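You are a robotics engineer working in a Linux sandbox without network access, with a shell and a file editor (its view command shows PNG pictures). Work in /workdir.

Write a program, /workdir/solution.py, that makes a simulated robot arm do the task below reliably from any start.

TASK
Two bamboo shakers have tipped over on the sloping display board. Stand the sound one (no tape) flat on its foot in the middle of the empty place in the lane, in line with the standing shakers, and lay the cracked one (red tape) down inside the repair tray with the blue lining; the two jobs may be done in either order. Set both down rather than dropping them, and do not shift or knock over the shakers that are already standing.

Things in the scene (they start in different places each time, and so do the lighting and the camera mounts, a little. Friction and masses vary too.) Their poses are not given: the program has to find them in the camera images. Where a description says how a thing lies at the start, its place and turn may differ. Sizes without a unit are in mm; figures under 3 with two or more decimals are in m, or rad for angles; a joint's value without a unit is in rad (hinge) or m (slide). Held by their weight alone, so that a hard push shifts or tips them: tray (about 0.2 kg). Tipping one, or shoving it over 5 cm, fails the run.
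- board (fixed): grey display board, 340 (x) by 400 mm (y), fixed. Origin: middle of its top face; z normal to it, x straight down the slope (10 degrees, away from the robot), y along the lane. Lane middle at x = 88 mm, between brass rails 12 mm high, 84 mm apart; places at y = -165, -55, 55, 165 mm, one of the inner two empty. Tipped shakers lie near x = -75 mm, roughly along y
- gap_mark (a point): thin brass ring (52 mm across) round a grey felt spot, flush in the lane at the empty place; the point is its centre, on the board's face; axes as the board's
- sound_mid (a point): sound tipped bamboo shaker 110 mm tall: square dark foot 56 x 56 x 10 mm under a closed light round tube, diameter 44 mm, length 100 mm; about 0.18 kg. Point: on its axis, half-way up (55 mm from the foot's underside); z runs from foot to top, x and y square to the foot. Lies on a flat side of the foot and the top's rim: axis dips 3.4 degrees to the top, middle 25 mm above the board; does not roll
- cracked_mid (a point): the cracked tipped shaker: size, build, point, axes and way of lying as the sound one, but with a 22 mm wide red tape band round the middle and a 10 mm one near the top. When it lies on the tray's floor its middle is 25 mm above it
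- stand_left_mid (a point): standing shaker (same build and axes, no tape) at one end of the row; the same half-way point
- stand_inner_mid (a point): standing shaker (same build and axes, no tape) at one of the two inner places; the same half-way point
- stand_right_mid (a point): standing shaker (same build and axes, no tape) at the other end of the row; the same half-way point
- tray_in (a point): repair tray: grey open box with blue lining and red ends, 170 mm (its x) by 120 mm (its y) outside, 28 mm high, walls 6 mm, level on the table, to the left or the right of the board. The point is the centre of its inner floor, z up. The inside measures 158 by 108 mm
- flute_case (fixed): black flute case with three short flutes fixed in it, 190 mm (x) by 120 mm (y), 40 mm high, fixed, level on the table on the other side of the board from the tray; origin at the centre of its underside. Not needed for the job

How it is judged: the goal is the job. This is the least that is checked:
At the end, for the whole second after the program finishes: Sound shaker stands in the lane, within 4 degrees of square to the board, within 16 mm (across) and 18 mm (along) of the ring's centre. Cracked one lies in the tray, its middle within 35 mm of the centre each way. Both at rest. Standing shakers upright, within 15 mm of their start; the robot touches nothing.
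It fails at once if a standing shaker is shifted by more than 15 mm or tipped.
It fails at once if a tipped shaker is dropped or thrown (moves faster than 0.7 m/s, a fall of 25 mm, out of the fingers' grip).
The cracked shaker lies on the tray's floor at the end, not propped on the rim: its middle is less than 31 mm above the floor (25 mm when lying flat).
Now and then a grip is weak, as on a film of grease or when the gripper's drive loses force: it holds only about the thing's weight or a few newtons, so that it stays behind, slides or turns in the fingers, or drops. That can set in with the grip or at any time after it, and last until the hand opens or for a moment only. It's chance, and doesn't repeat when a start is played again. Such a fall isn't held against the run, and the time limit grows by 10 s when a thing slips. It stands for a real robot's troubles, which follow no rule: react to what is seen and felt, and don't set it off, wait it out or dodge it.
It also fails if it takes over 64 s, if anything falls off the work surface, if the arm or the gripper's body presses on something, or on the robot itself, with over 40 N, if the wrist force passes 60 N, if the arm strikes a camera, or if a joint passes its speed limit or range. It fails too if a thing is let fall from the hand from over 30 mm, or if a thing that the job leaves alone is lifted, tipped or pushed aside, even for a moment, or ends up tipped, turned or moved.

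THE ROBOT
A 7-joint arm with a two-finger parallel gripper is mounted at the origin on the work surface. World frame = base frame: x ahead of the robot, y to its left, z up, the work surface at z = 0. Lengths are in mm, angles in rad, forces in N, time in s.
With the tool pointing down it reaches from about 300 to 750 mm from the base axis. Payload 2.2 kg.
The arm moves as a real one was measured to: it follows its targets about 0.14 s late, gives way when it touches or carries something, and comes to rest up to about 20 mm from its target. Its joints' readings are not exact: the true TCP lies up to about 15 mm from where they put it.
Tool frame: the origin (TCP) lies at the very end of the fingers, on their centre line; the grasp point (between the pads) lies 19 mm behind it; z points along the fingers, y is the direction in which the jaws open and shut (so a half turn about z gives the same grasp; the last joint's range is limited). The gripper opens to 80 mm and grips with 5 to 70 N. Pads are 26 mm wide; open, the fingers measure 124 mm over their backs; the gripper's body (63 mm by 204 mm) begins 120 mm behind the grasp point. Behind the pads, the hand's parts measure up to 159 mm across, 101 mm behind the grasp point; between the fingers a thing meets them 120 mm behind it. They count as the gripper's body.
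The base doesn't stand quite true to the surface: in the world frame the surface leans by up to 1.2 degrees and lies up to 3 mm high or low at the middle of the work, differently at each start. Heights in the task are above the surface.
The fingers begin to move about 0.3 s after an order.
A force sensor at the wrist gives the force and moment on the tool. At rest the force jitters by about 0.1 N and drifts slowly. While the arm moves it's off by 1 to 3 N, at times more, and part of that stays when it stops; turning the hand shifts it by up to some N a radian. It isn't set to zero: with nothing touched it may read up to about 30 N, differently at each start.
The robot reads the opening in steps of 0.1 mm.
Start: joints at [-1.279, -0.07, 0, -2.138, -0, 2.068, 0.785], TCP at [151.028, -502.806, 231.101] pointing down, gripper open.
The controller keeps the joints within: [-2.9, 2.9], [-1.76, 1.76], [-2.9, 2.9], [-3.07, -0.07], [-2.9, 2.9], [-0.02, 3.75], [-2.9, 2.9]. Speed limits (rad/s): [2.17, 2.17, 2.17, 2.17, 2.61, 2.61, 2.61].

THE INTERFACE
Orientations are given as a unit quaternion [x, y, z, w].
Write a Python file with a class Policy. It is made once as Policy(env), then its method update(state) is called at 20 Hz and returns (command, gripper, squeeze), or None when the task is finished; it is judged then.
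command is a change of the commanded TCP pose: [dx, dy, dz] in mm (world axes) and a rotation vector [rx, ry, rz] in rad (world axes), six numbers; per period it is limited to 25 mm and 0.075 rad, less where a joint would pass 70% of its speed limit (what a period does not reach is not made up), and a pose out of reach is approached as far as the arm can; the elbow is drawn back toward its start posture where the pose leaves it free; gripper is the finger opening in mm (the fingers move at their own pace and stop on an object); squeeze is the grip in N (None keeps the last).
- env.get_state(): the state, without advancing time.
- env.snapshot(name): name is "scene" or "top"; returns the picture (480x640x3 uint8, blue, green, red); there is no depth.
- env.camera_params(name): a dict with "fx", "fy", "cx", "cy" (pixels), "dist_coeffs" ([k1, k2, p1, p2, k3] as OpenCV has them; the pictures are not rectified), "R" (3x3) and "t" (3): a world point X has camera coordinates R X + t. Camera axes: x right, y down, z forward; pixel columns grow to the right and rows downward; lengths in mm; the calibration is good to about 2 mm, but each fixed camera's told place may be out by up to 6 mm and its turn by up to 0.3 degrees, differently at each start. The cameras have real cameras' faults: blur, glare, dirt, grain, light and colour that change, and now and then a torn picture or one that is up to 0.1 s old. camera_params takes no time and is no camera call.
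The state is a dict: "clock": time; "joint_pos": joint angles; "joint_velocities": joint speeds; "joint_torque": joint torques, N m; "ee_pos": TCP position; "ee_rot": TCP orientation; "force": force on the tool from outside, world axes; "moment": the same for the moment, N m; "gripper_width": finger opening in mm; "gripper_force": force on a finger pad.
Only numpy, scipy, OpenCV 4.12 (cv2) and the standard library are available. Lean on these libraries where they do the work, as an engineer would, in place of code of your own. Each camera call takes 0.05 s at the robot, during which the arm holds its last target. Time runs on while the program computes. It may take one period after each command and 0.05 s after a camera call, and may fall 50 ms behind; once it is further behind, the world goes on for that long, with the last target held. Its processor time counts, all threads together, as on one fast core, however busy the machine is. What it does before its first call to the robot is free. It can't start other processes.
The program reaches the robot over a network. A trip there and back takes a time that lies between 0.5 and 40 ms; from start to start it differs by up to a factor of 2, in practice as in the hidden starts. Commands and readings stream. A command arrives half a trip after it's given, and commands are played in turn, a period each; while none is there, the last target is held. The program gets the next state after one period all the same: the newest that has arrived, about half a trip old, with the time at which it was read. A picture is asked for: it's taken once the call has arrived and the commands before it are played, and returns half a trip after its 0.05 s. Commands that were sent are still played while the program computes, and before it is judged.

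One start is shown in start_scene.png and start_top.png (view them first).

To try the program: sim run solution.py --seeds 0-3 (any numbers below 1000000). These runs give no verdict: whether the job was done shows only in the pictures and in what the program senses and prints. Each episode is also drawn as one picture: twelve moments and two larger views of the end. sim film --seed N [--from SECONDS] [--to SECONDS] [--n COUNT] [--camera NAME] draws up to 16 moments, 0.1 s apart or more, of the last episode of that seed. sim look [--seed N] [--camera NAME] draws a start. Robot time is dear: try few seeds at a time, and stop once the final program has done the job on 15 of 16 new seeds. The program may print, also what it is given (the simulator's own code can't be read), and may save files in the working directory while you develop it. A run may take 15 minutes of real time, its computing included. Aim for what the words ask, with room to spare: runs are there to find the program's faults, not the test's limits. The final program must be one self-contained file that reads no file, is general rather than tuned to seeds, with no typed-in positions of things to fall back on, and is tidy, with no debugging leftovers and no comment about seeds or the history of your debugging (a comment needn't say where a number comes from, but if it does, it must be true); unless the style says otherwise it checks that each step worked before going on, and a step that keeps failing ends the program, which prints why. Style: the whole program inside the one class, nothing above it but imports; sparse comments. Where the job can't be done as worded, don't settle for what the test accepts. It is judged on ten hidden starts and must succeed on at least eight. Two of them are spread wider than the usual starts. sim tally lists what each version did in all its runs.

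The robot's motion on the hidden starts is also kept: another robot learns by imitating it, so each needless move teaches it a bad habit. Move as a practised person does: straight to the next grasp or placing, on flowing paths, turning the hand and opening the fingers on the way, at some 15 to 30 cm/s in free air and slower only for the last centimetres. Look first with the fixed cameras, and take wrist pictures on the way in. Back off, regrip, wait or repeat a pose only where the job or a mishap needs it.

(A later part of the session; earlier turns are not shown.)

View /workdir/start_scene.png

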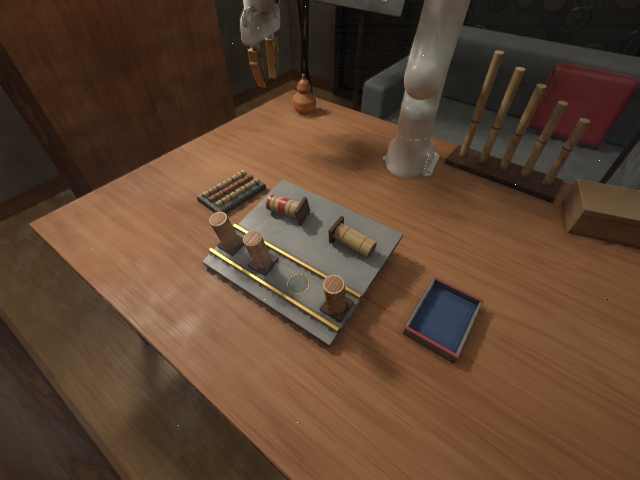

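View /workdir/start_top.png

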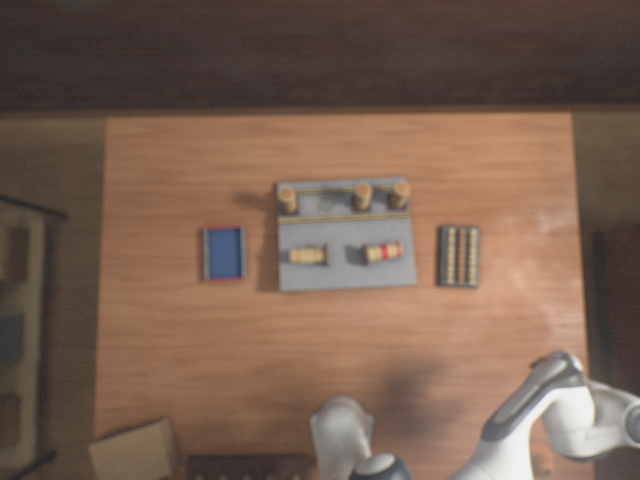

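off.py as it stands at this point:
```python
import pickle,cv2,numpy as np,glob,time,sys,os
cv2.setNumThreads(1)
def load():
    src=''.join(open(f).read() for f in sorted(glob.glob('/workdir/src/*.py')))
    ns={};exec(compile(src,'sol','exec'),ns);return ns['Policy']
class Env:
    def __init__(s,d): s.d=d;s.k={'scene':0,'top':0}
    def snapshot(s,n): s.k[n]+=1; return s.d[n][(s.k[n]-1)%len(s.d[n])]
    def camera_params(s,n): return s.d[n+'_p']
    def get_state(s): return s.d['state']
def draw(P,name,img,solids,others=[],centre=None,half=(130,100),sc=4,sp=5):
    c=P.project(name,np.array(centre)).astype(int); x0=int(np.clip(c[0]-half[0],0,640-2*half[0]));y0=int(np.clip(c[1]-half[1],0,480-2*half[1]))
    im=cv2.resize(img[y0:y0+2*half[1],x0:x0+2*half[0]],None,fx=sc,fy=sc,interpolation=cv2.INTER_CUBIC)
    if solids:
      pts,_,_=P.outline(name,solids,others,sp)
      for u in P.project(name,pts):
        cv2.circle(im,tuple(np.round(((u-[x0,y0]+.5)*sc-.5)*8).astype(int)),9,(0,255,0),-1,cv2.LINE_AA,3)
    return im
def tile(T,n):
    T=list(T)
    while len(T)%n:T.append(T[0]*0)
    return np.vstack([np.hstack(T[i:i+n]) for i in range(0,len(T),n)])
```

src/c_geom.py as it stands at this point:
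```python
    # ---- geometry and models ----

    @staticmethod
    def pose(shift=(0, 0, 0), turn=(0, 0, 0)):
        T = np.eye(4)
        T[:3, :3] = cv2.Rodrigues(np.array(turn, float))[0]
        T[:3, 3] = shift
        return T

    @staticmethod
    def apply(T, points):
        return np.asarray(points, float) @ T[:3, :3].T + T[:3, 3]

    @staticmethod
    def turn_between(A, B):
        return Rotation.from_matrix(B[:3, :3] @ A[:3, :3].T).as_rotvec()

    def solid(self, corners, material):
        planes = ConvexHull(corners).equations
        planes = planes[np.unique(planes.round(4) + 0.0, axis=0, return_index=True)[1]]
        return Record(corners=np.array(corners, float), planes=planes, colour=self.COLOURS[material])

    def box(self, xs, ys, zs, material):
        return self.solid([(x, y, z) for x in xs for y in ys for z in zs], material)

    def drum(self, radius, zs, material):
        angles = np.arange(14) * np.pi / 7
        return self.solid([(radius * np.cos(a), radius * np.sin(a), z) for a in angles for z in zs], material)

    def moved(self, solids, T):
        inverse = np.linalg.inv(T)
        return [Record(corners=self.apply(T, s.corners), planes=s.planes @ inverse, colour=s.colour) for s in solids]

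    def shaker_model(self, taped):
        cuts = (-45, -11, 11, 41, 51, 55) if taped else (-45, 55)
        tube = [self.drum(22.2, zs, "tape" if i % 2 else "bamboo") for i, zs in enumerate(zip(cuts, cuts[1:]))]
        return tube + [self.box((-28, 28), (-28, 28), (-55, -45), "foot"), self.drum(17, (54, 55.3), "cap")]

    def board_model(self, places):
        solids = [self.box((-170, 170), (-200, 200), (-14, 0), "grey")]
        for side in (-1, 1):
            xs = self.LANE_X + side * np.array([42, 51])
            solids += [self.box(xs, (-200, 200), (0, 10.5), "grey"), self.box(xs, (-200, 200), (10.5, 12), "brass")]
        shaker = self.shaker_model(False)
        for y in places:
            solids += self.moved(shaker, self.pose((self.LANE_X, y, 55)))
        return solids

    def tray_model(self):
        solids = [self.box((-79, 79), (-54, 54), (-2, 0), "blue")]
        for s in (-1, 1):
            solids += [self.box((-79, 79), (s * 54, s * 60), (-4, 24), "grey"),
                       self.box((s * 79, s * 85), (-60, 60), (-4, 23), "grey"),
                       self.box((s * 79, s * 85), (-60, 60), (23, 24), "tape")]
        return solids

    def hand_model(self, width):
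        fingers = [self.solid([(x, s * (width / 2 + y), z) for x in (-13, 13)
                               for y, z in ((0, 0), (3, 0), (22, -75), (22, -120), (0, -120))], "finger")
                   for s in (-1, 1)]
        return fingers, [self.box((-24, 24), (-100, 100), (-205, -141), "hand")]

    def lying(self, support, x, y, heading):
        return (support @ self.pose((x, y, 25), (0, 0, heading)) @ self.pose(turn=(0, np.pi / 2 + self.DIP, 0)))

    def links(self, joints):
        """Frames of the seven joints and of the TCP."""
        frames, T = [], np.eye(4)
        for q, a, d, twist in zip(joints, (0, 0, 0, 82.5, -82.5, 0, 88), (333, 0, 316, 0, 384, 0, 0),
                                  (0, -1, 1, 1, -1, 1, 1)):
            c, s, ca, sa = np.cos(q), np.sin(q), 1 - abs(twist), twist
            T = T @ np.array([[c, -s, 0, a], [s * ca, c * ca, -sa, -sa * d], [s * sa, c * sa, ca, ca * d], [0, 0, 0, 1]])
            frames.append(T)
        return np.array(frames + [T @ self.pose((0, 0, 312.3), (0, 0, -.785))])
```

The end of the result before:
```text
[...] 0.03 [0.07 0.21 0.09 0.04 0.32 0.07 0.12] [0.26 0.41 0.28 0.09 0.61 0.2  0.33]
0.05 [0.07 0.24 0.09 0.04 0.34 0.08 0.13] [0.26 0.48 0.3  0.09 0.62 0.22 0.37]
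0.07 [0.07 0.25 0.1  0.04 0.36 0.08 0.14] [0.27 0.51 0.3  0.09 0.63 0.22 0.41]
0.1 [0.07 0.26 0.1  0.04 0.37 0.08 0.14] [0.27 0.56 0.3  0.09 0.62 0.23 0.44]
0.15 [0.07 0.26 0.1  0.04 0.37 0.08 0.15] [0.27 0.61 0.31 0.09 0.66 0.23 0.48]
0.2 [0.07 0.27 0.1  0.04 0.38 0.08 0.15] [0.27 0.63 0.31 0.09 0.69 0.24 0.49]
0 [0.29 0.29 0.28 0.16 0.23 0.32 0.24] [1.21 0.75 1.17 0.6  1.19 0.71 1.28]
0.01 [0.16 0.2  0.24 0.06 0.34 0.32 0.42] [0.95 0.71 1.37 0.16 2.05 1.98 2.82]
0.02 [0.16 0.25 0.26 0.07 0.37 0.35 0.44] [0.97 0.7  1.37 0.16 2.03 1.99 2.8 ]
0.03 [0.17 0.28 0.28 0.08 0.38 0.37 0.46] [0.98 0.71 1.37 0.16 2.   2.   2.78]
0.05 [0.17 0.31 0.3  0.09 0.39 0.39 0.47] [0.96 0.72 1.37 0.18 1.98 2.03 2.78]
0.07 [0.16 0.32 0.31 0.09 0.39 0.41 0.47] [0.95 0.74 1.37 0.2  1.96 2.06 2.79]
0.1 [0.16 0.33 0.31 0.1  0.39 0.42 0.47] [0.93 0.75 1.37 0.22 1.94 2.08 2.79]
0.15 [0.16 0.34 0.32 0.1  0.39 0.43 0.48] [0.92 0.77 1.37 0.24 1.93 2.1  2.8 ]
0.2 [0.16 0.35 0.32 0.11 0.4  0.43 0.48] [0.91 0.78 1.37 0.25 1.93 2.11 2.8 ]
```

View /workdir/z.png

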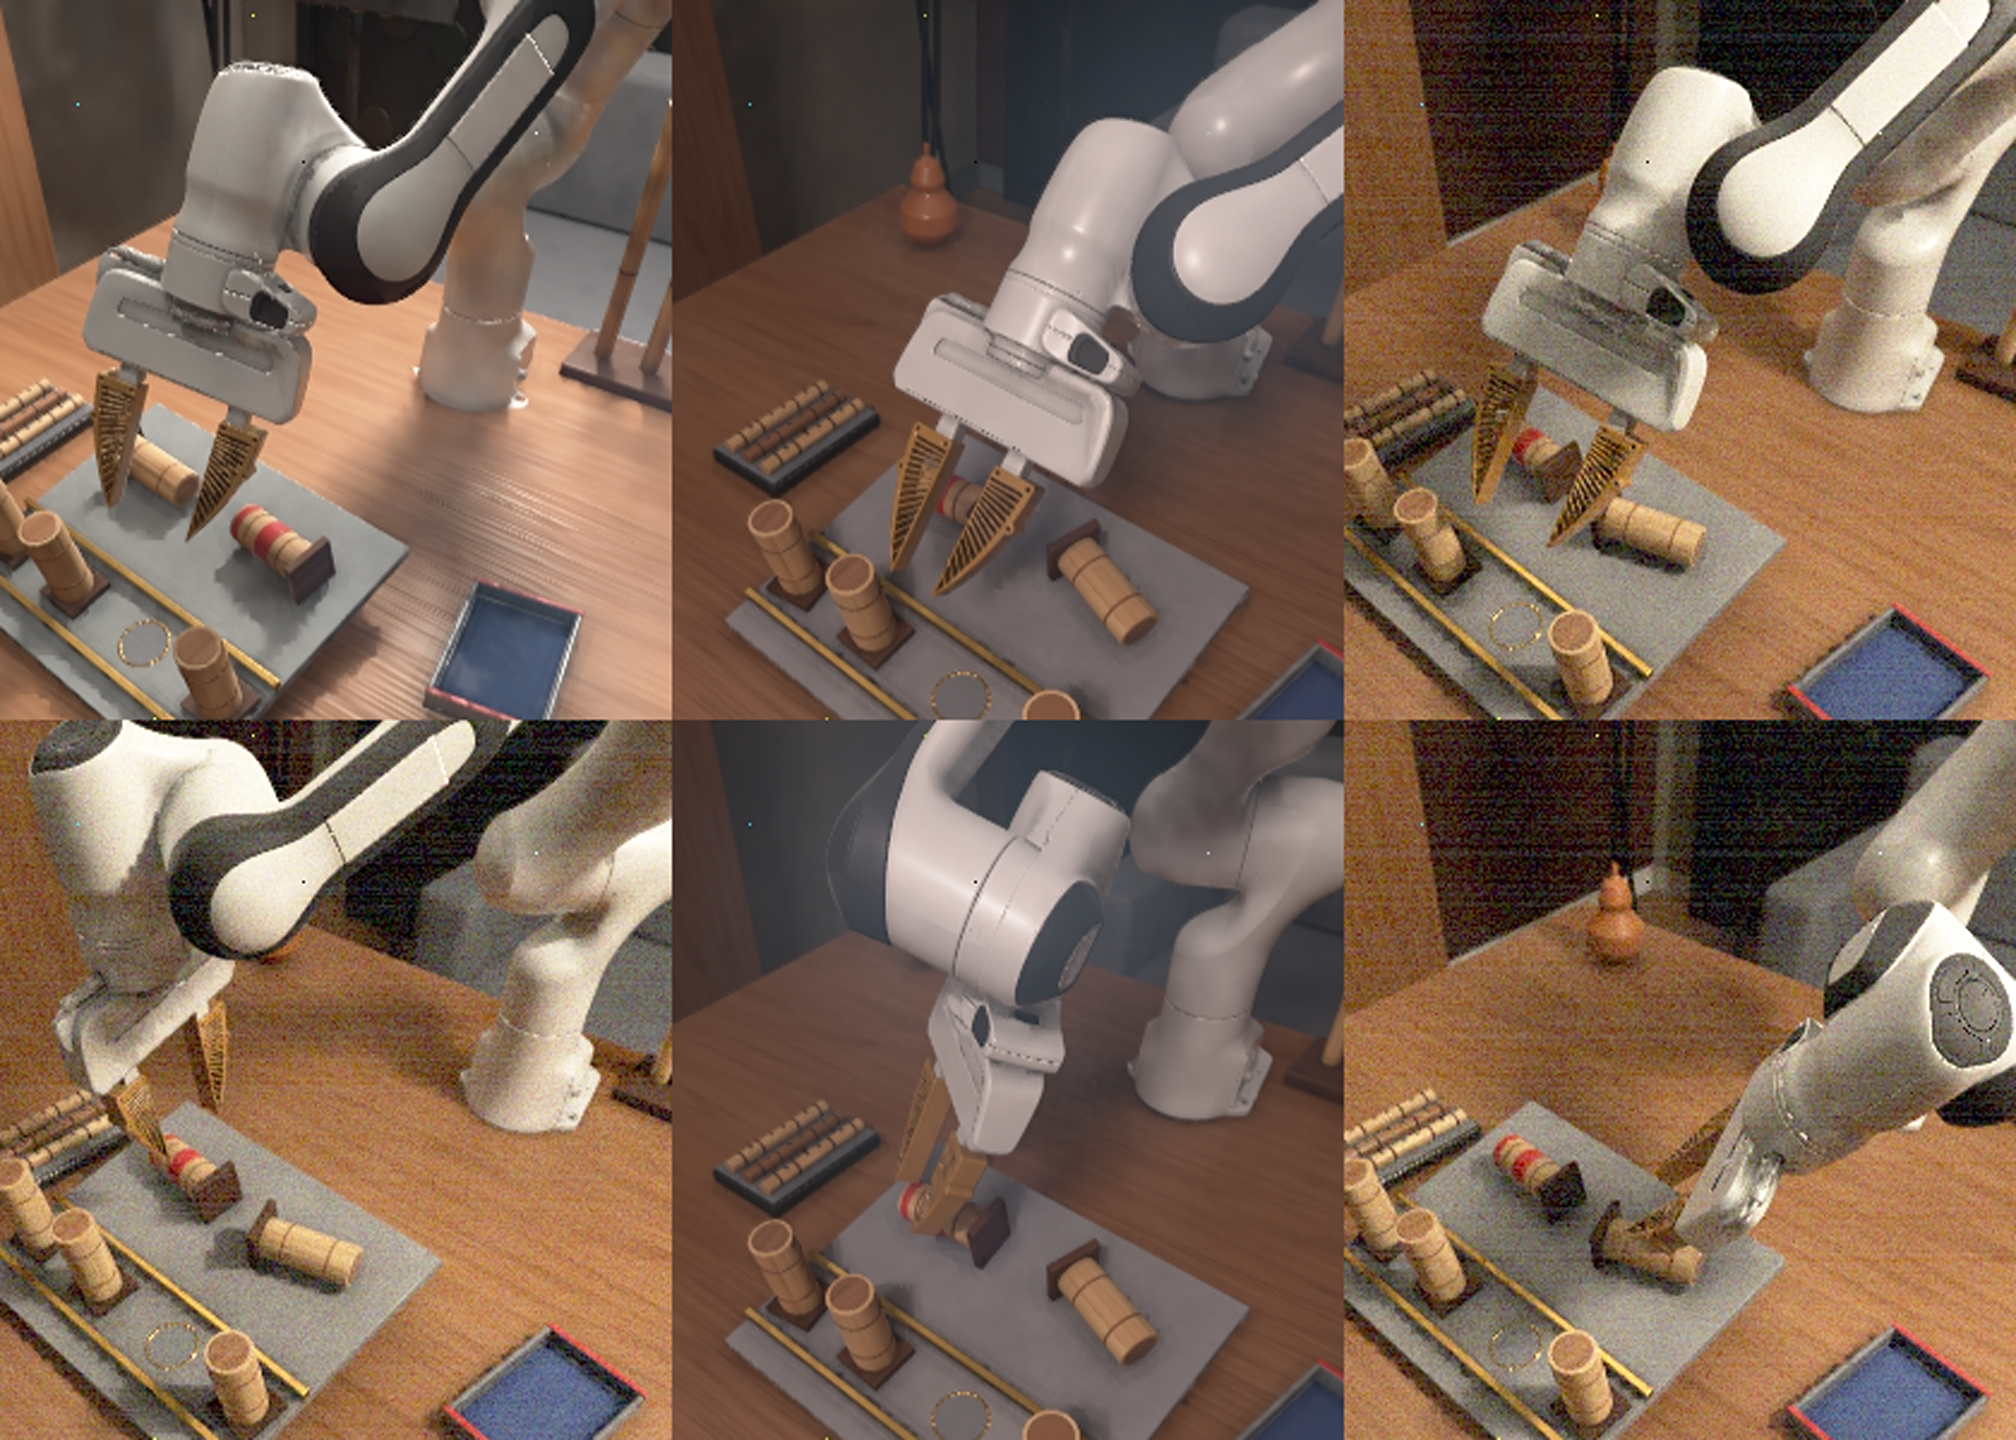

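```bash
cd /workdir; cat > t6.py <<'E'
from off import *
Pol=load();P=Pol.__new__(Pol)
np.set_printoptions(precision=2,suppress=True,linewidth=220)
q0=np.array([-1.279,-0.07,0,-2.138,0,2.068,0.785])
for f in sorted(glob.glob('data/p*.pkl')):
  d=pickle.load(open(f,'rb'));M=np.array([s['joint_pos'] for s,_ in d['log']]);print(f)
  for k in range(4,len(M)-3,6):
    q=M[k];F=P.links(q);H=F[-1];z=F[:7,:3,2];J=np.vstack([np.cross(z,H[:3,3]-F[:7,:3,3]).T/1000,z.T])
    n=np.linalg.svd(J)[2][-1];n*=np.sign(n@(q0-q))
    print(k,q,n,'want %.2f'%(n@(q0-q)),'got %.4f'%(n@(M[k+2]-M[k-2])/4))
E
python3 t6.py
```

```text
data/p000.pkl
4 [-1.28 -0.07 -0.   -2.14 -0.    2.07  0.79] [-0.71  0.    0.7  -0.    0.05  0.   -0.04] want 0.00 got 0.0001
10 [-1.28 -0.07  0.01 -2.15 -0.    2.07  0.79] [ 0.71  0.   -0.7   0.   -0.05 -0.    0.04] want 0.00 got -0.0011
16 [-1.24 -0.11  0.06 -2.22 -0.01  2.15  0.9 ] [ 0.71  0.   -0.69  0.   -0.09 -0.    0.07] want 0.01 got -0.0006
22 [-1.18 -0.23  0.18 -2.38 -0.08  2.26  1.18] [-0.69 -0.03  0.67 -0.    0.2   0.01 -0.15] want 0.02 got -0.0007
28 [-1.11 -0.32  0.4  -2.5  -0.2   2.34  1.6 ] [-0.66 -0.09  0.64 -0.01  0.3   0.04 -0.23] want 0.06 got -0.0038
34 [-1.08 -0.31  0.67 -2.51 -0.39  2.31  2.09] [-0.64 -0.16  0.62 -0.02  0.32  0.09 -0.24] want 0.08 got -0.0097
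40 [-1.02 -0.15  0.87 -2.37 -0.64  2.1   2.52] [ 0.7   0.13 -0.67  0.02 -0.16 -0.09  0.12] want 0.12 got 0.0280
46 [-0.85  0.11  0.85 -2.18 -0.8   1.88  2.76] [ 0.68 -0.09 -0.71 -0.01  0.09  0.07 -0.06] want 0.53 got 0.0250
52 [-0.68  0.22  0.73 -2.08 -0.83  1.8   2.82] [ 0.65 -0.13 -0.71 -0.02  0.16  0.13 -0.1 ] want 0.54 got 0.0256
58 [-0.58  0.23  0.63 -2.06 -0.83  1.8   2.83] [ 0.66 -0.11 -0.71 -0.02  0.15  0.12 -0.09] want 0.38 got 0.0192
64 [-0.5   0.23  0.55 -2.06 -0.83  1.8   2.83] [ 0.66 -0.1  -0.71 -0.02  0.15  0.12 -0.09] want 0.25 got 0.0174
70 [-0.43  0.23  0.47 -2.05 -0.83  1.8   2.83] [ 0.67 -0.08 -0.72 -0.02  0.14  0.11 -0.09] want 0.12 got 0.0096
76 [-0.36  0.23  0.4  -2.07 -0.83  1.84  2.83] [ 0.67 -0.07 -0.71 -0.02  0.14  0.11 -0.08] want 0.01 got 0.0209
82 [-0.29  0.25  0.32 -2.1  -0.83  1.88  2.85] [-0.67  0.06  0.71  0.02 -0.15 -0.11  0.09] want 0.09 got -0.0135
88 [-0.24  0.25  0.27 -2.1  -0.82  1.89  2.85] [-0.67  0.05  0.71  0.02 -0.14 -0.11  0.09] want 0.17 got -0.0106
94 [-0.19  0.25  0.21 -2.1  -0.81  1.9   2.85] [-0.67  0.04  0.71  0.02 -0.14 -0.11  0.09] want 0.25 got -0.0107
100 [-0.16  0.25  0.18 -2.1  -0.79  1.91  2.85] [-0.67  0.03  0.71  0.02 -0.15 -0.11  0.09] want 0.30 got -0.0157
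106 [ 0.01  0.25 -0.04 -2.07 -0.66  1.99  2.87] [-0.67 -0.    0.71  0.02 -0.16 -0.09  0.1 ] want 0.57 got -0.0929
112 [ 0.42  0.25 -0.49 -2.07 -0.45  2.09  2.87] [-0.66 -0.08  0.7   0.02 -0.2  -0.07  0.14] want 1.12 got -0.1092
118 [ 0.81  0.31 -0.93 -2.08 -0.06  2.23  2.87] [-0.58 -0.24  0.63  0.   -0.39 -0.02  0.27] want 1.29 got -0.1063
124 [ 1.04  0.43 -1.18 -2.13  0.43  2.42  2.87] [-0.36 -0.39  0.43 -0.04 -0.59  0.16  0.39] want 0.93 got -0.0650
130 [ 1.12  0.48 -1.22 -2.19  0.81  2.59  2.87] [-0.3  -0.42  0.37 -0.07 -0.61  0.29  0.37] want 0.97 got -0.0219
136 [ 1.13  0.49 -1.2  -2.21  0.96  2.68  2.87] [-0.31 -0.41  0.39 -0.08 -0.59  0.32  0.35] want 1.09 got -0.0023
142 [ 1.13  0.49 -1.19 -2.21  0.97  2.69  2.87] [-0.31 -0.41  0.39 -0.08 -0.59  0.32  0.34] want 1.10 got -0.0001
148 [ 1.13  0.49 -1.19 -2.21  0.97  2.69  2.88] [-0.31 -0.41  0.39 -0.08 -0.59  0.32  0.34] want 1.10 got 0.0000
154 [ 1.13  0.49 -1.19 -2.21  0.97  2.69  2.88] [-0.31 -0.41  0.39 -0.08 -0.59  0.32  0.34] want 1.10 got -0.0002
160 [ 1.2   0.49 -1.26 -2.24  0.97  2.69  2.88] [-0.26 -0.44  0.34 -0.08 -0.61  0.34  0.36] want 0.94 got -0.0168
166 [ 1.41  0.49 -1.46 -2.32  0.97  2.68  2.88] [-0.08 -0.5   0.16 -0.09 -0.65  0.37  0.39] want 0.29 got -0.0042
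172 [ 1.45  0.49 -1.5  -2.35  0.97  2.68  2.88] [-0.04 -0.5   0.11 -0.09 -0.66  0.37  0.4 ] want 0.11 got 0.0000
178 [ 1.45  0.49 -1.5  -2.35  0.97  2.68  2.88] [-0.04 -0.5   0.11 -0.09 -0.66  0.37  0.4 ] want 0.11 got -0.0000
184 [ 1.45  0.49 -1.5  -2.35  0.97  2.68  2.88] [-0.04 -0.5   0.11 -0.09 -0.66  0.37  0.4 ] want 0.11 got -0.0002
190 [ 1.45  0.49 -1.5  -2.35  0.97  2.66  2.87] [-0.03 -0.51  0.11 -0.08 -0.65  0.38  0.39] want 0.11 got -0.0042
196 [ 1.47  0.48 -1.55 -2.34  0.87  2.56  2.78] [-0.01  0.52 -0.07  0.08  0.65 -0.36 -0.4 ] want 0.06 got 0.0001
202 [ 1.48  0.45 -1.56 -2.3   0.66  2.39  2.63] [-0.03  0.53 -0.06  0.07  0.66 -0.3  -0.43] want 0.18 got -0.0111
208 [ 1.44  0.38 -1.5  -2.23  0.42  2.23  2.47] [-0.08 -0.54  0.17 -0.05 -0.65  0.2   0.45] want 0.18 got 0.0167
214 [ 1.34  0.34 -1.35 -2.17  0.23  2.1   2.32] [-0.32 -0.49  0.41 -0.03 -0.56  0.1   0.41] want 1.09 got 0.0212
220 [ 1.26  0.31 -1.21 -2.14  0.11  2.03  2.24] [-0.47 -0.39  0.55 -0.01 -0.45  0.04  0.34] want 1.57 got 0.0230
226 [ 1.18  0.28 -1.11 -2.13  0.05  2.02  2.23] [-0.56 -0.31  0.62 -0.   -0.37  0.01  0.28] want 1.78 got 0.0233
232 [ 1.09  0.24 -1.01 -2.13  0.01  2.02  2.23] [-0.61 -0.23  0.66 -0.   -0.29  0.    0.22] want 1.87 got 0.0234
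data/p001.pkl
4 [-1.28 -0.07  0.   -2.14 -0.    2.07  0.79] [ 0.71  0.   -0.7   0.   -0.05 -0.    0.04] want 0.00 got -0.0001
10 [-1.28 -0.07  0.01 -2.15  0.    2.07  0.79] [ 0.71  0.   -0.7  -0.   -0.06  0.    0.04] want 0.00 got -0.0010
16 [-1.24 -0.14  0.06 -2.26 -0.    2.15  0.88] [ 0.71  0.01 -0.69  0.   -0.12 -0.    0.09] want 0.01 got -0.0003
22 [-1.15 -0.33  0.19 -2.48 -0.    2.26  1.09] [-0.67 -0.04  0.65 -0.    0.28  0.   -0.21] want 0.02 got -0.0019
28 [-1.01 -0.5   0.44 -2.65 -0.    2.34  1.44] [-0.58 -0.13  0.58 -0.    0.44  0.   -0.33] want 0.06 got -0.0063
34 [-0.92 -0.53  0.76 -2.65 -0.08  2.35  1.88] [-0.5  -0.25  0.52 -0.01  0.52  0.03 -0.39] want 0.12 got -0.0122
40 [-0.99 -0.45  1.11 -2.51 -0.27  2.27  2.28] [-0.43 -0.4   0.42 -0.03  0.55  0.11 -0.41] want 0.24 got -0.0178
46 [-1.31 -0.29  1.54 -2.33 -0.42  2.15  2.5 ] [-0.02 -0.58 -0.04 -0.05  0.63  0.22 -0.47] want 0.97 got -0.0177
52 [-1.5  -0.29  1.73 -2.24 -0.39  2.14  2.5 ] [ 0.3  -0.5  -0.38 -0.04  0.56  0.18 -0.41] want 1.51 got 0.0055
58 [-1.5  -0.34  1.73 -2.23 -0.33  2.14  2.47] [ 0.27 -0.51 -0.34 -0.04  0.58  0.16 -0.43] want 1.41 got 0.0112
64 [-1.5  -0.39  1.72 -2.23 -0.29  2.14  2.44] [ 0.23 -0.52 -0.31 -0.03  0.6   0.14 -0.44] want 1.30 got 0.0096
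70 [-1.49 -0.42  1.71 -2.23 -0.25  2.14  2.41] [ 0.2  -0.53 -0.27 -0.03  0.62  0.12 -0.46] want 1.21 got 0.0053
76 [-1.49 -0.45  1.73 -2.25 -0.21  2.18  2.4 ] [ 0.2  -0.52 -0.26 -0.03  0.63  0.1  -0.46] want 1.16 got 0.0077
82 [-1.51 -0.5   1.76 -2.28 -0.17  2.22  2.4 ] [ 0.21 -0.51 -0.25 -0.02  0.64  0.08 -0.47] want 1.11 got 0.0074
88 [-1.51 -0.52  1.76 -2.28 -0.15  2.22  2.38] [ 0.2  -0.51 -0.24 -0.02  0.64  0.07 -0.47] want 1.07 got 0.0035
94 [-1.51 -0.53  1.76 -2.28 -0.13  2.23  2.37] [ 0.2  -0.51 -0.23 -0.02  0.65  0.06 -0.48] want 1.04 got 0.0040
100 [-1.51 -0.54  1.75 -2.28 -0.1   2.23  2.37] [ 0.19 -0.51 -0.22 -0.01  0.65  0.05 -0.48] want 1.01 got 0.0076
106 [-1.56 -0.54  1.74 -2.26  0.    2.27  2.4 ] [ 0.16 -0.5  -0.2   0.    0.67 -0.   -0.49] want 0.94 got 0.0084
112 [-1.66 -0.54  1.73 -2.24  0.2   2.36  2.52] [ 0.14 -0.48 -0.18  0.03  0.69 -0.09 -0.48] want 0.88 got 0.0086
118 [-1.8  -0.51  1.78 -2.24  0.43  2.5   2.66] [ 0.17 -0.44 -0.21  0.05  0.69 -0.17 -0.47] want 0.93 got 0.0033
124 [-1.97 -0.45  1.92 -2.24  0.74  2.68  2.74] [ 0.28 -0.39 -0.32  0.08  0.65 -0.25 -0.42] want 1.16 got 0.0095
130 [-2.12 -0.43  2.1  -2.24  1.12  2.85  2.72] [ 0.43 -0.34 -0.49  0.07  0.52 -0.31 -0.3 ] want 1.51 got 0.0113
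136 [-2.15 -0.43  2.14 -2.22  1.36  2.88  2.64] [ 0.5  -0.34 -0.58  0.04  0.39 -0.34 -0.16] want 1.61 got 0.0097
142 [-2.12 -0.44  2.1  -2.22  1.42  2.86  2.62] [ 0.49 -0.37 -0.59  0.03  0.36 -0.37 -0.11] want 1.50 got 0.0179
148 [-2.07 -0.48  2.04 -2.22  1.46  2.82  2.61] [ 0.45 -0.42 -0.56  0.02  0.36 -0.41 -0.09] want 1.27 got 0.0160
154 [-2.03 -0.52  1.99 -2.22  1.49  2.78  2.61] [ 0.41 -0.47 -0.53  0.02  0.36 -0.45 -0.06] want 1.04 got 0.0080
160 [-1.95 -0.53  1.91 -2.24  1.5   2.77  2.61] [ 0.35 -0.52 -0.48  0.02  0.38 -0.48 -0.06] want 0.81 got 0.0196
166 [-1.79 -0.53  1.76 -2.31  1.5   2.77  2.61] [ 0.22 -0.6  -0.36  0.02  0.4  -0.54 -0.07] want 0.39 got 0.0087
172 [-1.75 -0.52  1.73 -2.34  1.5   2.77  2.61] [ 0.2  -0.62 -0.33  0.02  0.41 -0.55 -0.07] want 0.31 got -0.0001
178 [-1.75 -0.52  1.73 -2.34  1.5   2.77  2.61] [ 0.19 -0.62 -0.33  0.02  0.41 -0.55 -0.07] want 0.31 got 0.0000
184 [-1.75 -0.52  1.73 -2.34  1.5   2.77  2.61] [ 0.19 -0.62 -0.33  0.02  0.41 -0.55 -0.07] want 0.31 got -0.0000
190 [-1.75 -0.52  1.71 -2.34  1.45  2.75  2.6 ] [ 0.17 -0.62 -0.3   0.03  0.44 -0.54 -0.11] want 0.26 got 0.0013
196 [-1.76 -0.49  1.63 -2.35  1.26  2.62  2.52] [ 0.05 -0.6  -0.19  0.06  0.53 -0.51 -0.23] want 0.09 got -0.0062
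202 [-1.86 -0.43  1.6  -2.31  0.97  2.42  2.35] [ 0.   -0.57 -0.12  0.07  0.6  -0.42 -0.34] want 0.10 got -0.0075
208 [-2.08 -0.4   1.71 -2.19  0.71  2.2   2.11] [ 0.16 -0.55 -0.29  0.06  0.58 -0.32 -0.37] want 0.56 got -0.0050
214 [-2.23 -0.41  1.81 -2.1   0.55  2.05  1.88] [ 0.28 -0.51 -0.42  0.05  0.54 -0.24 -0.36] want 0.96 got 0.0014
220 [-2.26 -0.46  1.83 -2.06  0.47  1.99  1.72] [ 0.29 -0.51 -0.43  0.05  0.53 -0.22 -0.37] want 0.94 got 0.0091
226 [-2.26 -0.51  1.83 -2.04  0.47  1.97  1.67] [ 0.27 -0.52 -0.42  0.05  0.54 -0.22 -0.38] want 0.86 got 0.0037
232 [-2.26 -0.52  1.83 -2.04  0.47  1.96  1.66] [ 0.26 -0.52 -0.41  0.05  0.54 -0.22 -0.38] want 0.83 got 0.0018
data/p002.pkl
4 [-1.28 -0.07  0.   -2.14  0.    2.07  0.79] [ 0.71  0.   -0.7  -0.   -0.05  0.    0.04] want 0.00 got -0.0001
10 [-1.28 -0.07  0.01 -2.15  0.    2.07  0.8 ] [ 0.71  0.   -0.7  -0.   -0.06  0.    0.04] want 0.01 got -0.0013
16 [-1.24 -0.17  0.08 -2.29 -0.01  2.14  0.96] [ 0.71  0.01 -0.68  0.   -0.14 -0.    0.11] want 0.01 got -0.0010
22 [-1.14 -0.4   0.27 -2.52 -0.02  2.2   1.31] [-0.66 -0.07  0.63 -0.    0.32  0.01 -0.25] want 0.04 got -0.0032
28 [-1.   -0.58  0.61 -2.64 -0.02  2.17  1.85] [-0.57 -0.22  0.55 -0.    0.45  0.01 -0.36] want 0.10 got -0.0005
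34 [-1.   -0.59  1.04 -2.51 -0.01  2.02  2.34] [-0.46 -0.43  0.41 -0.    0.5   0.   -0.43] want 0.15 got 0.0087
40 [-1.29 -0.51  1.49 -2.27 -0.02  1.87  2.62] [-0.11 -0.64  0.   -0.    0.58  0.01 -0.5 ] want 0.66 got -0.0133
46 [-1.61 -0.54  1.83 -2.    0.03  1.71  2.72] [ 0.28 -0.55 -0.45  0.    0.49 -0.01 -0.42] want 1.45 got -0.0063
52 [-1.69 -0.67  1.9  -1.84  0.11  1.61  2.72] [ 0.28 -0.53 -0.49  0.01  0.48 -0.05 -0.41] want 1.43 got 0.0136
58 [-1.69 -0.74  1.89 -1.82  0.14  1.59  2.72] [ 0.26 -0.54 -0.48  0.02  0.49 -0.07 -0.41] want 1.33 got 0.0071
64 [-1.69 -0.76  1.88 -1.81  0.16  1.59  2.7 ] [ 0.24 -0.55 -0.47  0.02  0.49 -0.08 -0.41] want 1.26 got 0.0051
70 [-1.69 -0.78  1.86 -1.81  0.18  1.58  2.68] [ 0.23 -0.55 -0.46  0.02  0.5  -0.1  -0.41] want 1.20 got 0.0032
76 [-1.69 -0.81  1.87 -1.82  0.22  1.59  2.68] [ 0.23 -0.56 -0.45  0.03  0.5  -0.12 -0.41] want 1.13 got 0.0069
82 [-1.69 -0.86  1.88 -1.83  0.25  1.61  2.67] [ 0.23 -0.56 -0.44  0.03  0.51 -0.13 -0.41] want 1.06 got 0.0035
88 [-1.69 -0.86  1.88 -1.83  0.25  1.61  2.67] [ 0.22 -0.56 -0.44  0.03  0.51 -0.13 -0.41] want 1.05 got 0.0006
94 [-1.69 -0.86  1.87 -1.83  0.26  1.61  2.67] [ 0.22 -0.56 -0.44  0.03  0.51 -0.13 -0.41] want 1.04 got 0.0008
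100 [-1.69 -0.86  1.87 -1.84  0.27  1.61  2.67] [ 0.22 -0.56 -0.43  0.03  0.51 -0.14 -0.41] want 1.01 got 0.0049
106 [-1.68 -0.87  1.81 -1.87  0.35  1.69  2.7 ] [ 0.17 -0.58 -0.39  0.04  0.53 -0.18 -0.41] want 0.83 got 0.0084
112 [-1.63 -0.87  1.68 -1.99  0.54  1.87  2.79] [ 0.07 -0.6  -0.29  0.06  0.57 -0.28 -0.39] want 0.44 got 0.0161
118 [-1.55 -0.87  1.57 -2.17  0.88  2.1   2.84] [ 0.02  0.61  0.17 -0.07 -0.56  0.42  0.32] want 0.03 got -0.0175
124 [-1.51 -0.87  1.57 -2.32  1.3   2.38  2.84] [ 0.02  0.64  0.16 -0.04 -0.48  0.55  0.17] want 0.37 got -0.0064
130 [-1.5  -0.87  1.66 -2.37  1.7   2.61  2.79] [-0.09  0.69  0.22  0.03 -0.27  0.61 -0.11] want 0.53 got 0.0048
136 [-1.51 -0.87  1.7  -2.38  1.89  2.67  2.73] [-0.14  0.69  0.23  0.07 -0.11  0.59 -0.3 ] want 0.57 got 0.0017
142 [-1.52 -0.87  1.7  -2.38  1.9   2.68  2.73] [-0.14  0.69  0.23  0.08 -0.1   0.59 -0.31] want 0.58 got -0.0000
148 [-1.52 -0.87  1.7  -2.38  1.9   2.68  2.73] [-0.14  0.69  0.23  0.08 -0.1   0.59 -0.31] want 0.58 got -0.0000
154 [-1.52 -0.87  1.7  -2.38  1.9   2.68  2.73] [-0.14  0.69  0.23  0.08 -0.1   0.59 -0.31] want 0.58 got 0.0003
160 [-1.49 -0.87  1.68 -2.39  1.9   2.69  2.73] [-0.12  0.69  0.22  0.08 -0.09  0.59 -0.32] want 0.61 got -0.0034
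166 [-1.36 -0.86  1.59 -2.47  1.9   2.71  2.73] [-0.04  0.71  0.13  0.08 -0.06  0.6  -0.33] want 0.76 got -0.0002
172 [-1.33 -0.85  1.57 -2.49  1.9   2.72  2.73] [-0.03  0.71  0.1   0.08 -0.05  0.6  -0.34] want 0.78 got 0.0021
178 [-1.33 -0.84  1.57 -2.49  1.89  2.73  2.73] [-0.03  0.71  0.1   0.08 -0.05  0.6  -0.34] want 0.76 got 0.0019
184 [-1.33 -0.83  1.57 -2.49  1.89  2.73  2.73] [-0.03  0.71  0.11  0.08 -0.05  0.6  -0.34] want 0.74 got 0.0013
190 [-1.33 -0.81  1.57 -2.49  1.8   2.77  2.81] [-0.02  0.72  0.11  0.07 -0.11  0.62 -0.26] want 0.66 got 0.0215
196 [-1.36 -0.54  1.67 -2.51  1.65  3.08  2.9 ] [ 0.16 -0.69 -0.23 -0.05  0.15 -0.62  0.18] want 0.05 got -0.0994
202 [-1.76 -0.24  2.07 -2.49  1.71  3.3   2.78] [ 0.44 -0.12 -0.44 -0.15 -0.47 -0.14  0.57] want 0.90 got -0.1217
208 [-2.22 -0.19  2.5  -2.37  2.    3.4   2.46] [ 0.35 -0.09 -0.42  0.14  0.58 -0.07 -0.58] want 1.31 got 0.0147
214 [-2.61 -0.19  2.8  -2.21  2.48  3.55  2.02] [ 0.56 -0.05 -0.64  0.06  0.37 -0.05 -0.36] want 2.16 got 0.0211
220 [-2.75 -0.22  2.8  -2.07  2.78  3.69  1.8 ] [ 0.57 -0.05 -0.67  0.03  0.34 -0.04 -0.32] want 2.16 got 0.0091
226 [-2.75 -0.27  2.78 -2.02  2.86  3.73  1.76] [ 0.54 -0.06 -0.66  0.03  0.38 -0.03 -0.35] want 1.94 got 0.0027
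232 [-2.75 -0.28  2.77 -2.01  2.87  3.73  1.76] [ 0.54 -0.06 -0.66  0.03  0.38 -0.03 -0.36] want 1.92 got 0.0001
```

```bash
cd /workdir; python3 - <<'E'
s=open('src/c_geom.py').read()
a=s.index("    def hand_model");b=s.index("    def lying")
s=s[:a]+'''    def hand_model(self, width):
        back = ((0, 0), (2, 0), (19, -35), (31, -72), (39, -122), (0, -122))
        fingers = [self.solid([(x, s * (width / 2 + y), z) for x in (-13, 13) for y, z in back], "finger") for s in (-1, 1)]
        shell = ((15, 90, -140), (17, 100, -150), (20, 98, -190), (18, 90, -200))
        body = self.solid([(i * x, j * y, z) for i in (-1, 1) for j in (-1, 1) for x, y, z in shell], "grey")
        return fingers + [body, self.drum(44, (-330, -214), "grey")]

    def arm_model(self, joints):
        """Coarse links, for what they hide from the cameras."""
        frames = self.links(joints)
        solids = [self.moved([solid], frames[i])[0] for i, solid in self.limbs]
        return solids

'''+s[b:]
open('src/c_geom.py','w').write(s)
s=open('src/e_tmp.py').read()
s=s.replace("        return v\n","""        P.limbs=[(2, P.drum(70, (-330, 0), "grey")), (3, P.drum(65, (-90, 90), "grey")), (4, P.box((-50, 50), (-50, 125), (-330, 50), "grey")),
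                      (5, P.box((-50, 135), (-50, 85), (-55, 50), "grey")), (7, P.box((-45, 45), (-90, 0), (-255, -212), "grey"))]
        return v
""")
open('src/e_tmp.py','w').write(s)
E
cat > t7.py <<'E'
from off import *
Pol=load();T=[]
np.set_printoptions(precision=2,suppress=True,linewidth=220)
for i,f in enumerate(sorted(glob.glob('data/p*.pkl'))):
    d=pickle.load(open(f,'rb'));P=Pol.__new__(Pol);P.env=Env({**d['first'],'scene_p':d['scene_p'],'top_p':d['top_p']});v=P.survey0()
    for s in (P.cracked,P.sound): s.pose=P.find_shaker(v,s).pose
    for k,sh in enumerate(d['shots']):
        st=sh['state'];q=st['joint_pos'];P.env=Env({n:[sh[n]] for n in P.cameras});v={n:P.look(n) for n in P.cameras}
        oth=P.fixtures+P.arm_model(q)+sum([P.moved(s.solids,s.pose) for s in (P.cracked,P.sound)],[])
        pl=lambda p,_=None:P.pose(p[7:])@P.links(q+p[:7])[-1]
        t=time.process_time();hm=P.hand_model(st['gripper_width']);fit=P.fit(v,hm,oth,pl,np.diag([.008]*7+[3]*3),rounds=(4,2),search=1500);t=time.process_time()-t
        H=pl(fit.p);H0=pl(0*fit.p)
        print(i,k,(H-H0)[:3,3],np.degrees(P.turn_between(H0,H)),fit.p[:7]*1000,fit.p[7:],{k:round(float(x),2) for k,x in fit.seen.items()},'%.3f'%t)
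        if k in(1,2,4) and i!=1 or (i,k) in((1,1),(1,3)): T+=[draw(P,n,sh[n],P.moved(hm,H)+(P.arm_model(q) if k==4 else []),oth if k!=4 else [],centre=P.apply(H,[0,0,-120]),half=(80,80),sc=3) for n in P.cameras]
    C=np.array([N[:3,3] for _,N in d['log']]);M=np.array([s['ee_pos'] for s,_ in d['log']])
    res=[]
    for dl in (1,2,3,4):
      for a in (1,.7,.6,.5,.4,.3):
        y=C.copy()
        for k in range(1,len(C)): y[k]=y[k-1]+a*(C[max(0,k-dl)]-y[k-1])
        r=(M-y)[:65];res.append((round(float(np.diff(r,axis=0).std()),2),round(float(r.std(0).mean()),2),dl,a))
    print(sorted(res)[:4])
cv2.imwrite('z.png',tile(T,4))
E
OMP_NUM_THREADS=1 python3 t7.py
```

View /workdir/z.png

```text
0 0 [-5.34  3.43 -6.29] [0.28 0.73 0.08] [ 1.49  5.31  1.5  -6.69  3.61 -1.09 -0.64] [-1.45  0.77 -0.8 ] {'scene': 0.25, 'top': 0.59} 0.014
0 1 [-7.56  4.15 -7.84] [0.25 0.99 0.13] [ 1.94  6.7   2.46 -8.97  4.13 -1.25 -1.18] [-1.96  0.94 -0.91] {'scene': 0.53, 'top': 0.59} 0.015
0 2 [-8.41  4.56 -6.26] [0.08 0.71 0.25] [ 3.47  1.22  4.32 -8.81 -0.32 -2.83 -0.04] [-3.5   1.17 -0.2 ] {'scene': 0.43, 'top': 0.38} 0.017
0 3 [-8.82  4.51 -4.98] [0.05 0.7  0.48] [ 4.48 -0.42  3.92 -8.04 -1.73 -3.47 -2.51] [-4.38  0.75  0.48] {'scene': 0.44, 'top': 0.48} 0.018
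0 4 [-0.62  6.69 -1.82] [0.14 0.07 0.56] [ 4.91 -0.05  5.5  -0.99  1.99  0.82 -0.73] [-0.08  1.18 -0.94] {'scene': 0.17, 'top': 0.0} 0.013
[(1.0, 5.72, 2, 0.3), (1.0, 5.76, 3, 0.5), (1.0, 5.78, 4, 1), (1.01, 5.77, 4, 0.7)]
1 0 [-3.46  2.78 -2.9 ] [0.2  0.38 0.15] [ 2.14  2.98  3.42 -3.81  2.57 -1.38 -1.36] [-0.92  0.44 -0.41] {'scene': 0.55, 'top': 0.46} 0.017
1 1 [-4.08  1.75 -2.99] [0.04 0.45 0.27] [ 2.42  1.83  4.03 -4.31  0.42 -1.05 -2.34] [-1.32 -0.06 -0.51] {'scene': 0.51, 'top': 0.55} 0.016
1 2 [-1.44  5.85 -2.62] [-0.19  0.26  0.59] [ 4.38 -2.25  4.19 -1.26 -1.89  0.07 -1.72] [-0.67  0.99 -0.22] {'scene': 0.51, 'top': 0.54} 0.018
1 3 [-2.61  4.56 -3.51] [-0.28  0.36  0.64] [ 3.86 -2.1   4.49 -2.74 -2.77 -0.71 -3.13] [-1.16  0.47 -0.56] {'scene': 0.51, 'top': 0.51} 0.018
1 4 [-2.99  3.77 -3.26] [-0.12  0.43  0.48] [ 4.   -3.38  3.72 -3.12 -2.83  0.26 -1.19] [-1.66  1.13 -0.78] {'scene': 0.5, 'top': 0.0} 0.013
[(1.12, 5.86, 3, 0.6), (1.13, 5.85, 2, 0.4), (1.13, 5.94, 3, 0.7), (1.14, 6.05, 3, 0.5)]
2 0 [-5.23 -1.65 -5.65] [-0.09  0.6  -0.06] [-0.27 -2.06  4.97 -7.15  1.25 -0.96 -1.68] [-1.51 -1.01 -2.05] {'scene': 0.3, 'top': 0.57} 0.014
2 1 [-6.87 -1.57 -3.47] [-0.1   0.57 -0.1 ] [ 1.29 -0.96  3.81 -6.71  0.37 -2.46 -1.24] [-2.79 -0.96 -0.84] {'scene': 0.59, 'top': 0.59} 0.014
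2 2 [-4.51  2.24 -0.89] [-0.13  0.27  0.22] [ 3.7  -0.01  2.04 -3.5  -1.83 -0.06 -0.55] [-2.55  0.82  1.29] {'scene': 0.41, 'top': 0.48} 0.018
2 3 [-3.37  1.42  1.34] [-0.07  0.16  0.32] [ 3.38  0.86 -0.42 -1.68 -2.41 -1.81 -1.89] [-2.51 -0.22  2.18] {'scene': 0.31, 'top': 0.56} 0.018
2 4 [-7.28  3.2  -3.14] [-0.14  0.86  0.31] [ 3.18 -2.66  3.01 -6.73 -0.28  5.58 -1.63] [-1.97  0.93  0.53] {'scene': 0.38, 'top': 0.0} 0.014
[(1.69, 14.89, 1, 0.3), (1.73, 15.55, 2, 0.5), (1.74, 15.02, 1, 0.4), (1.74, 15.76, 2, 0.4)]
```

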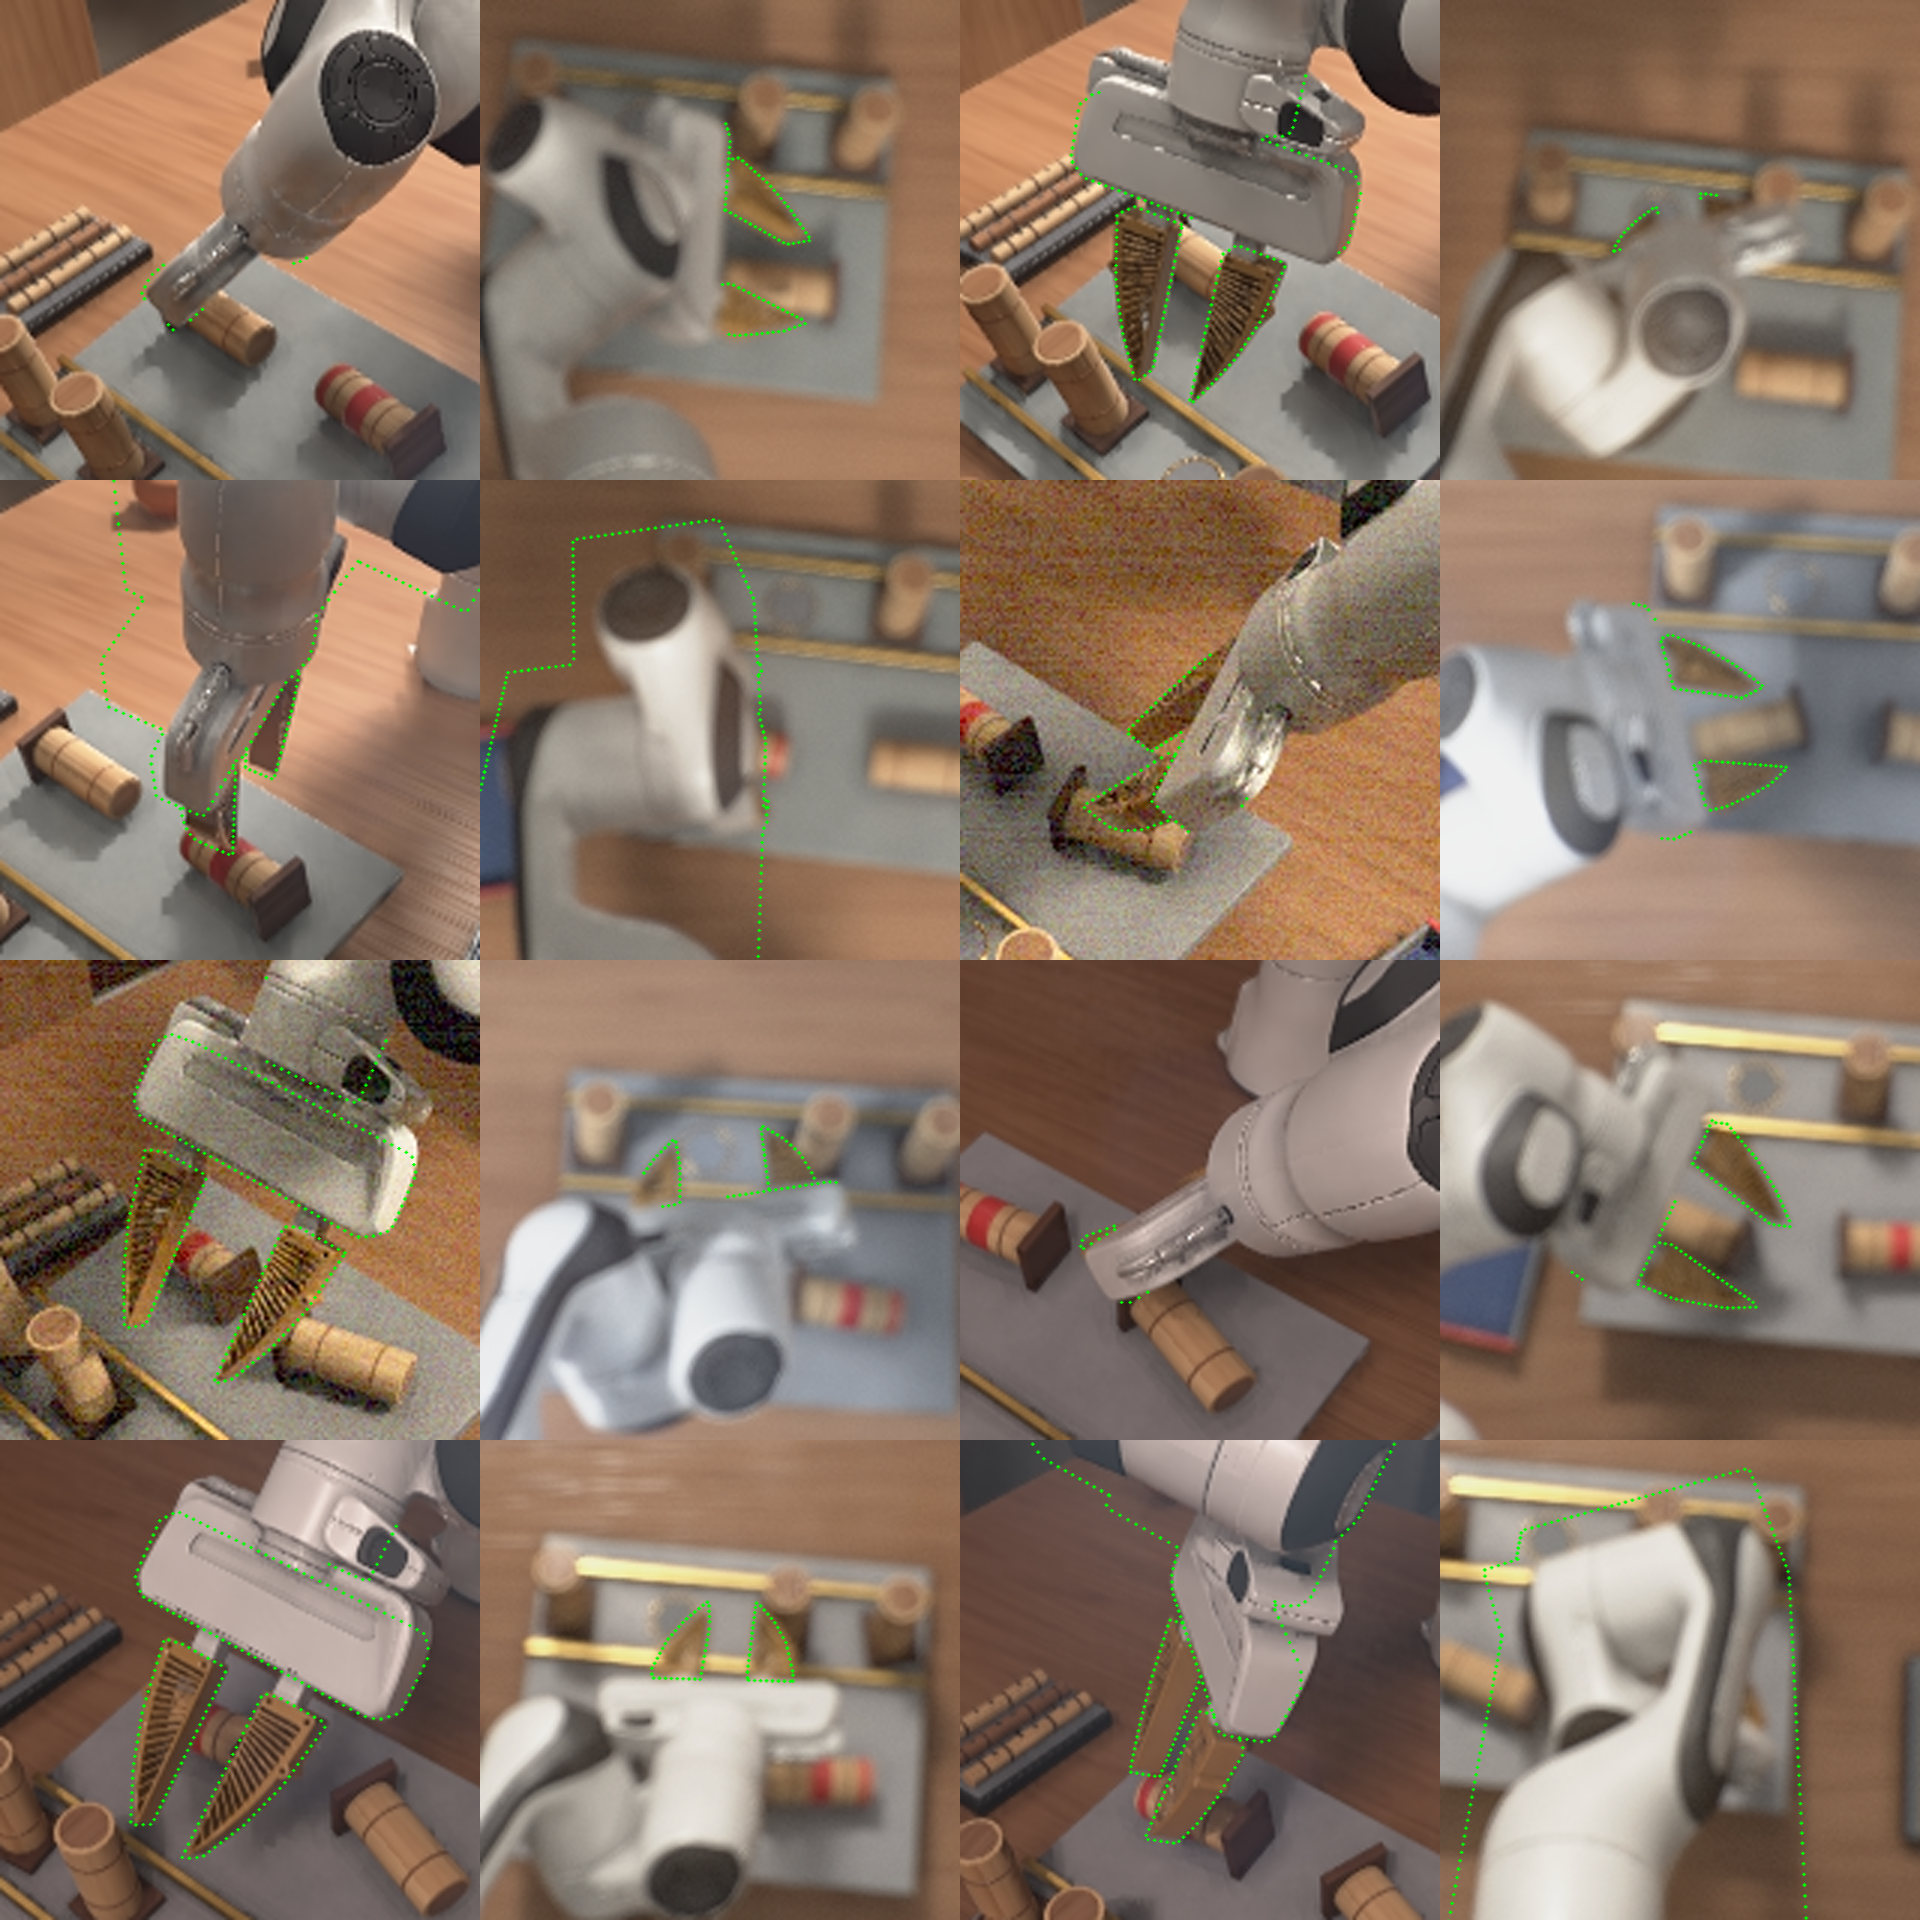

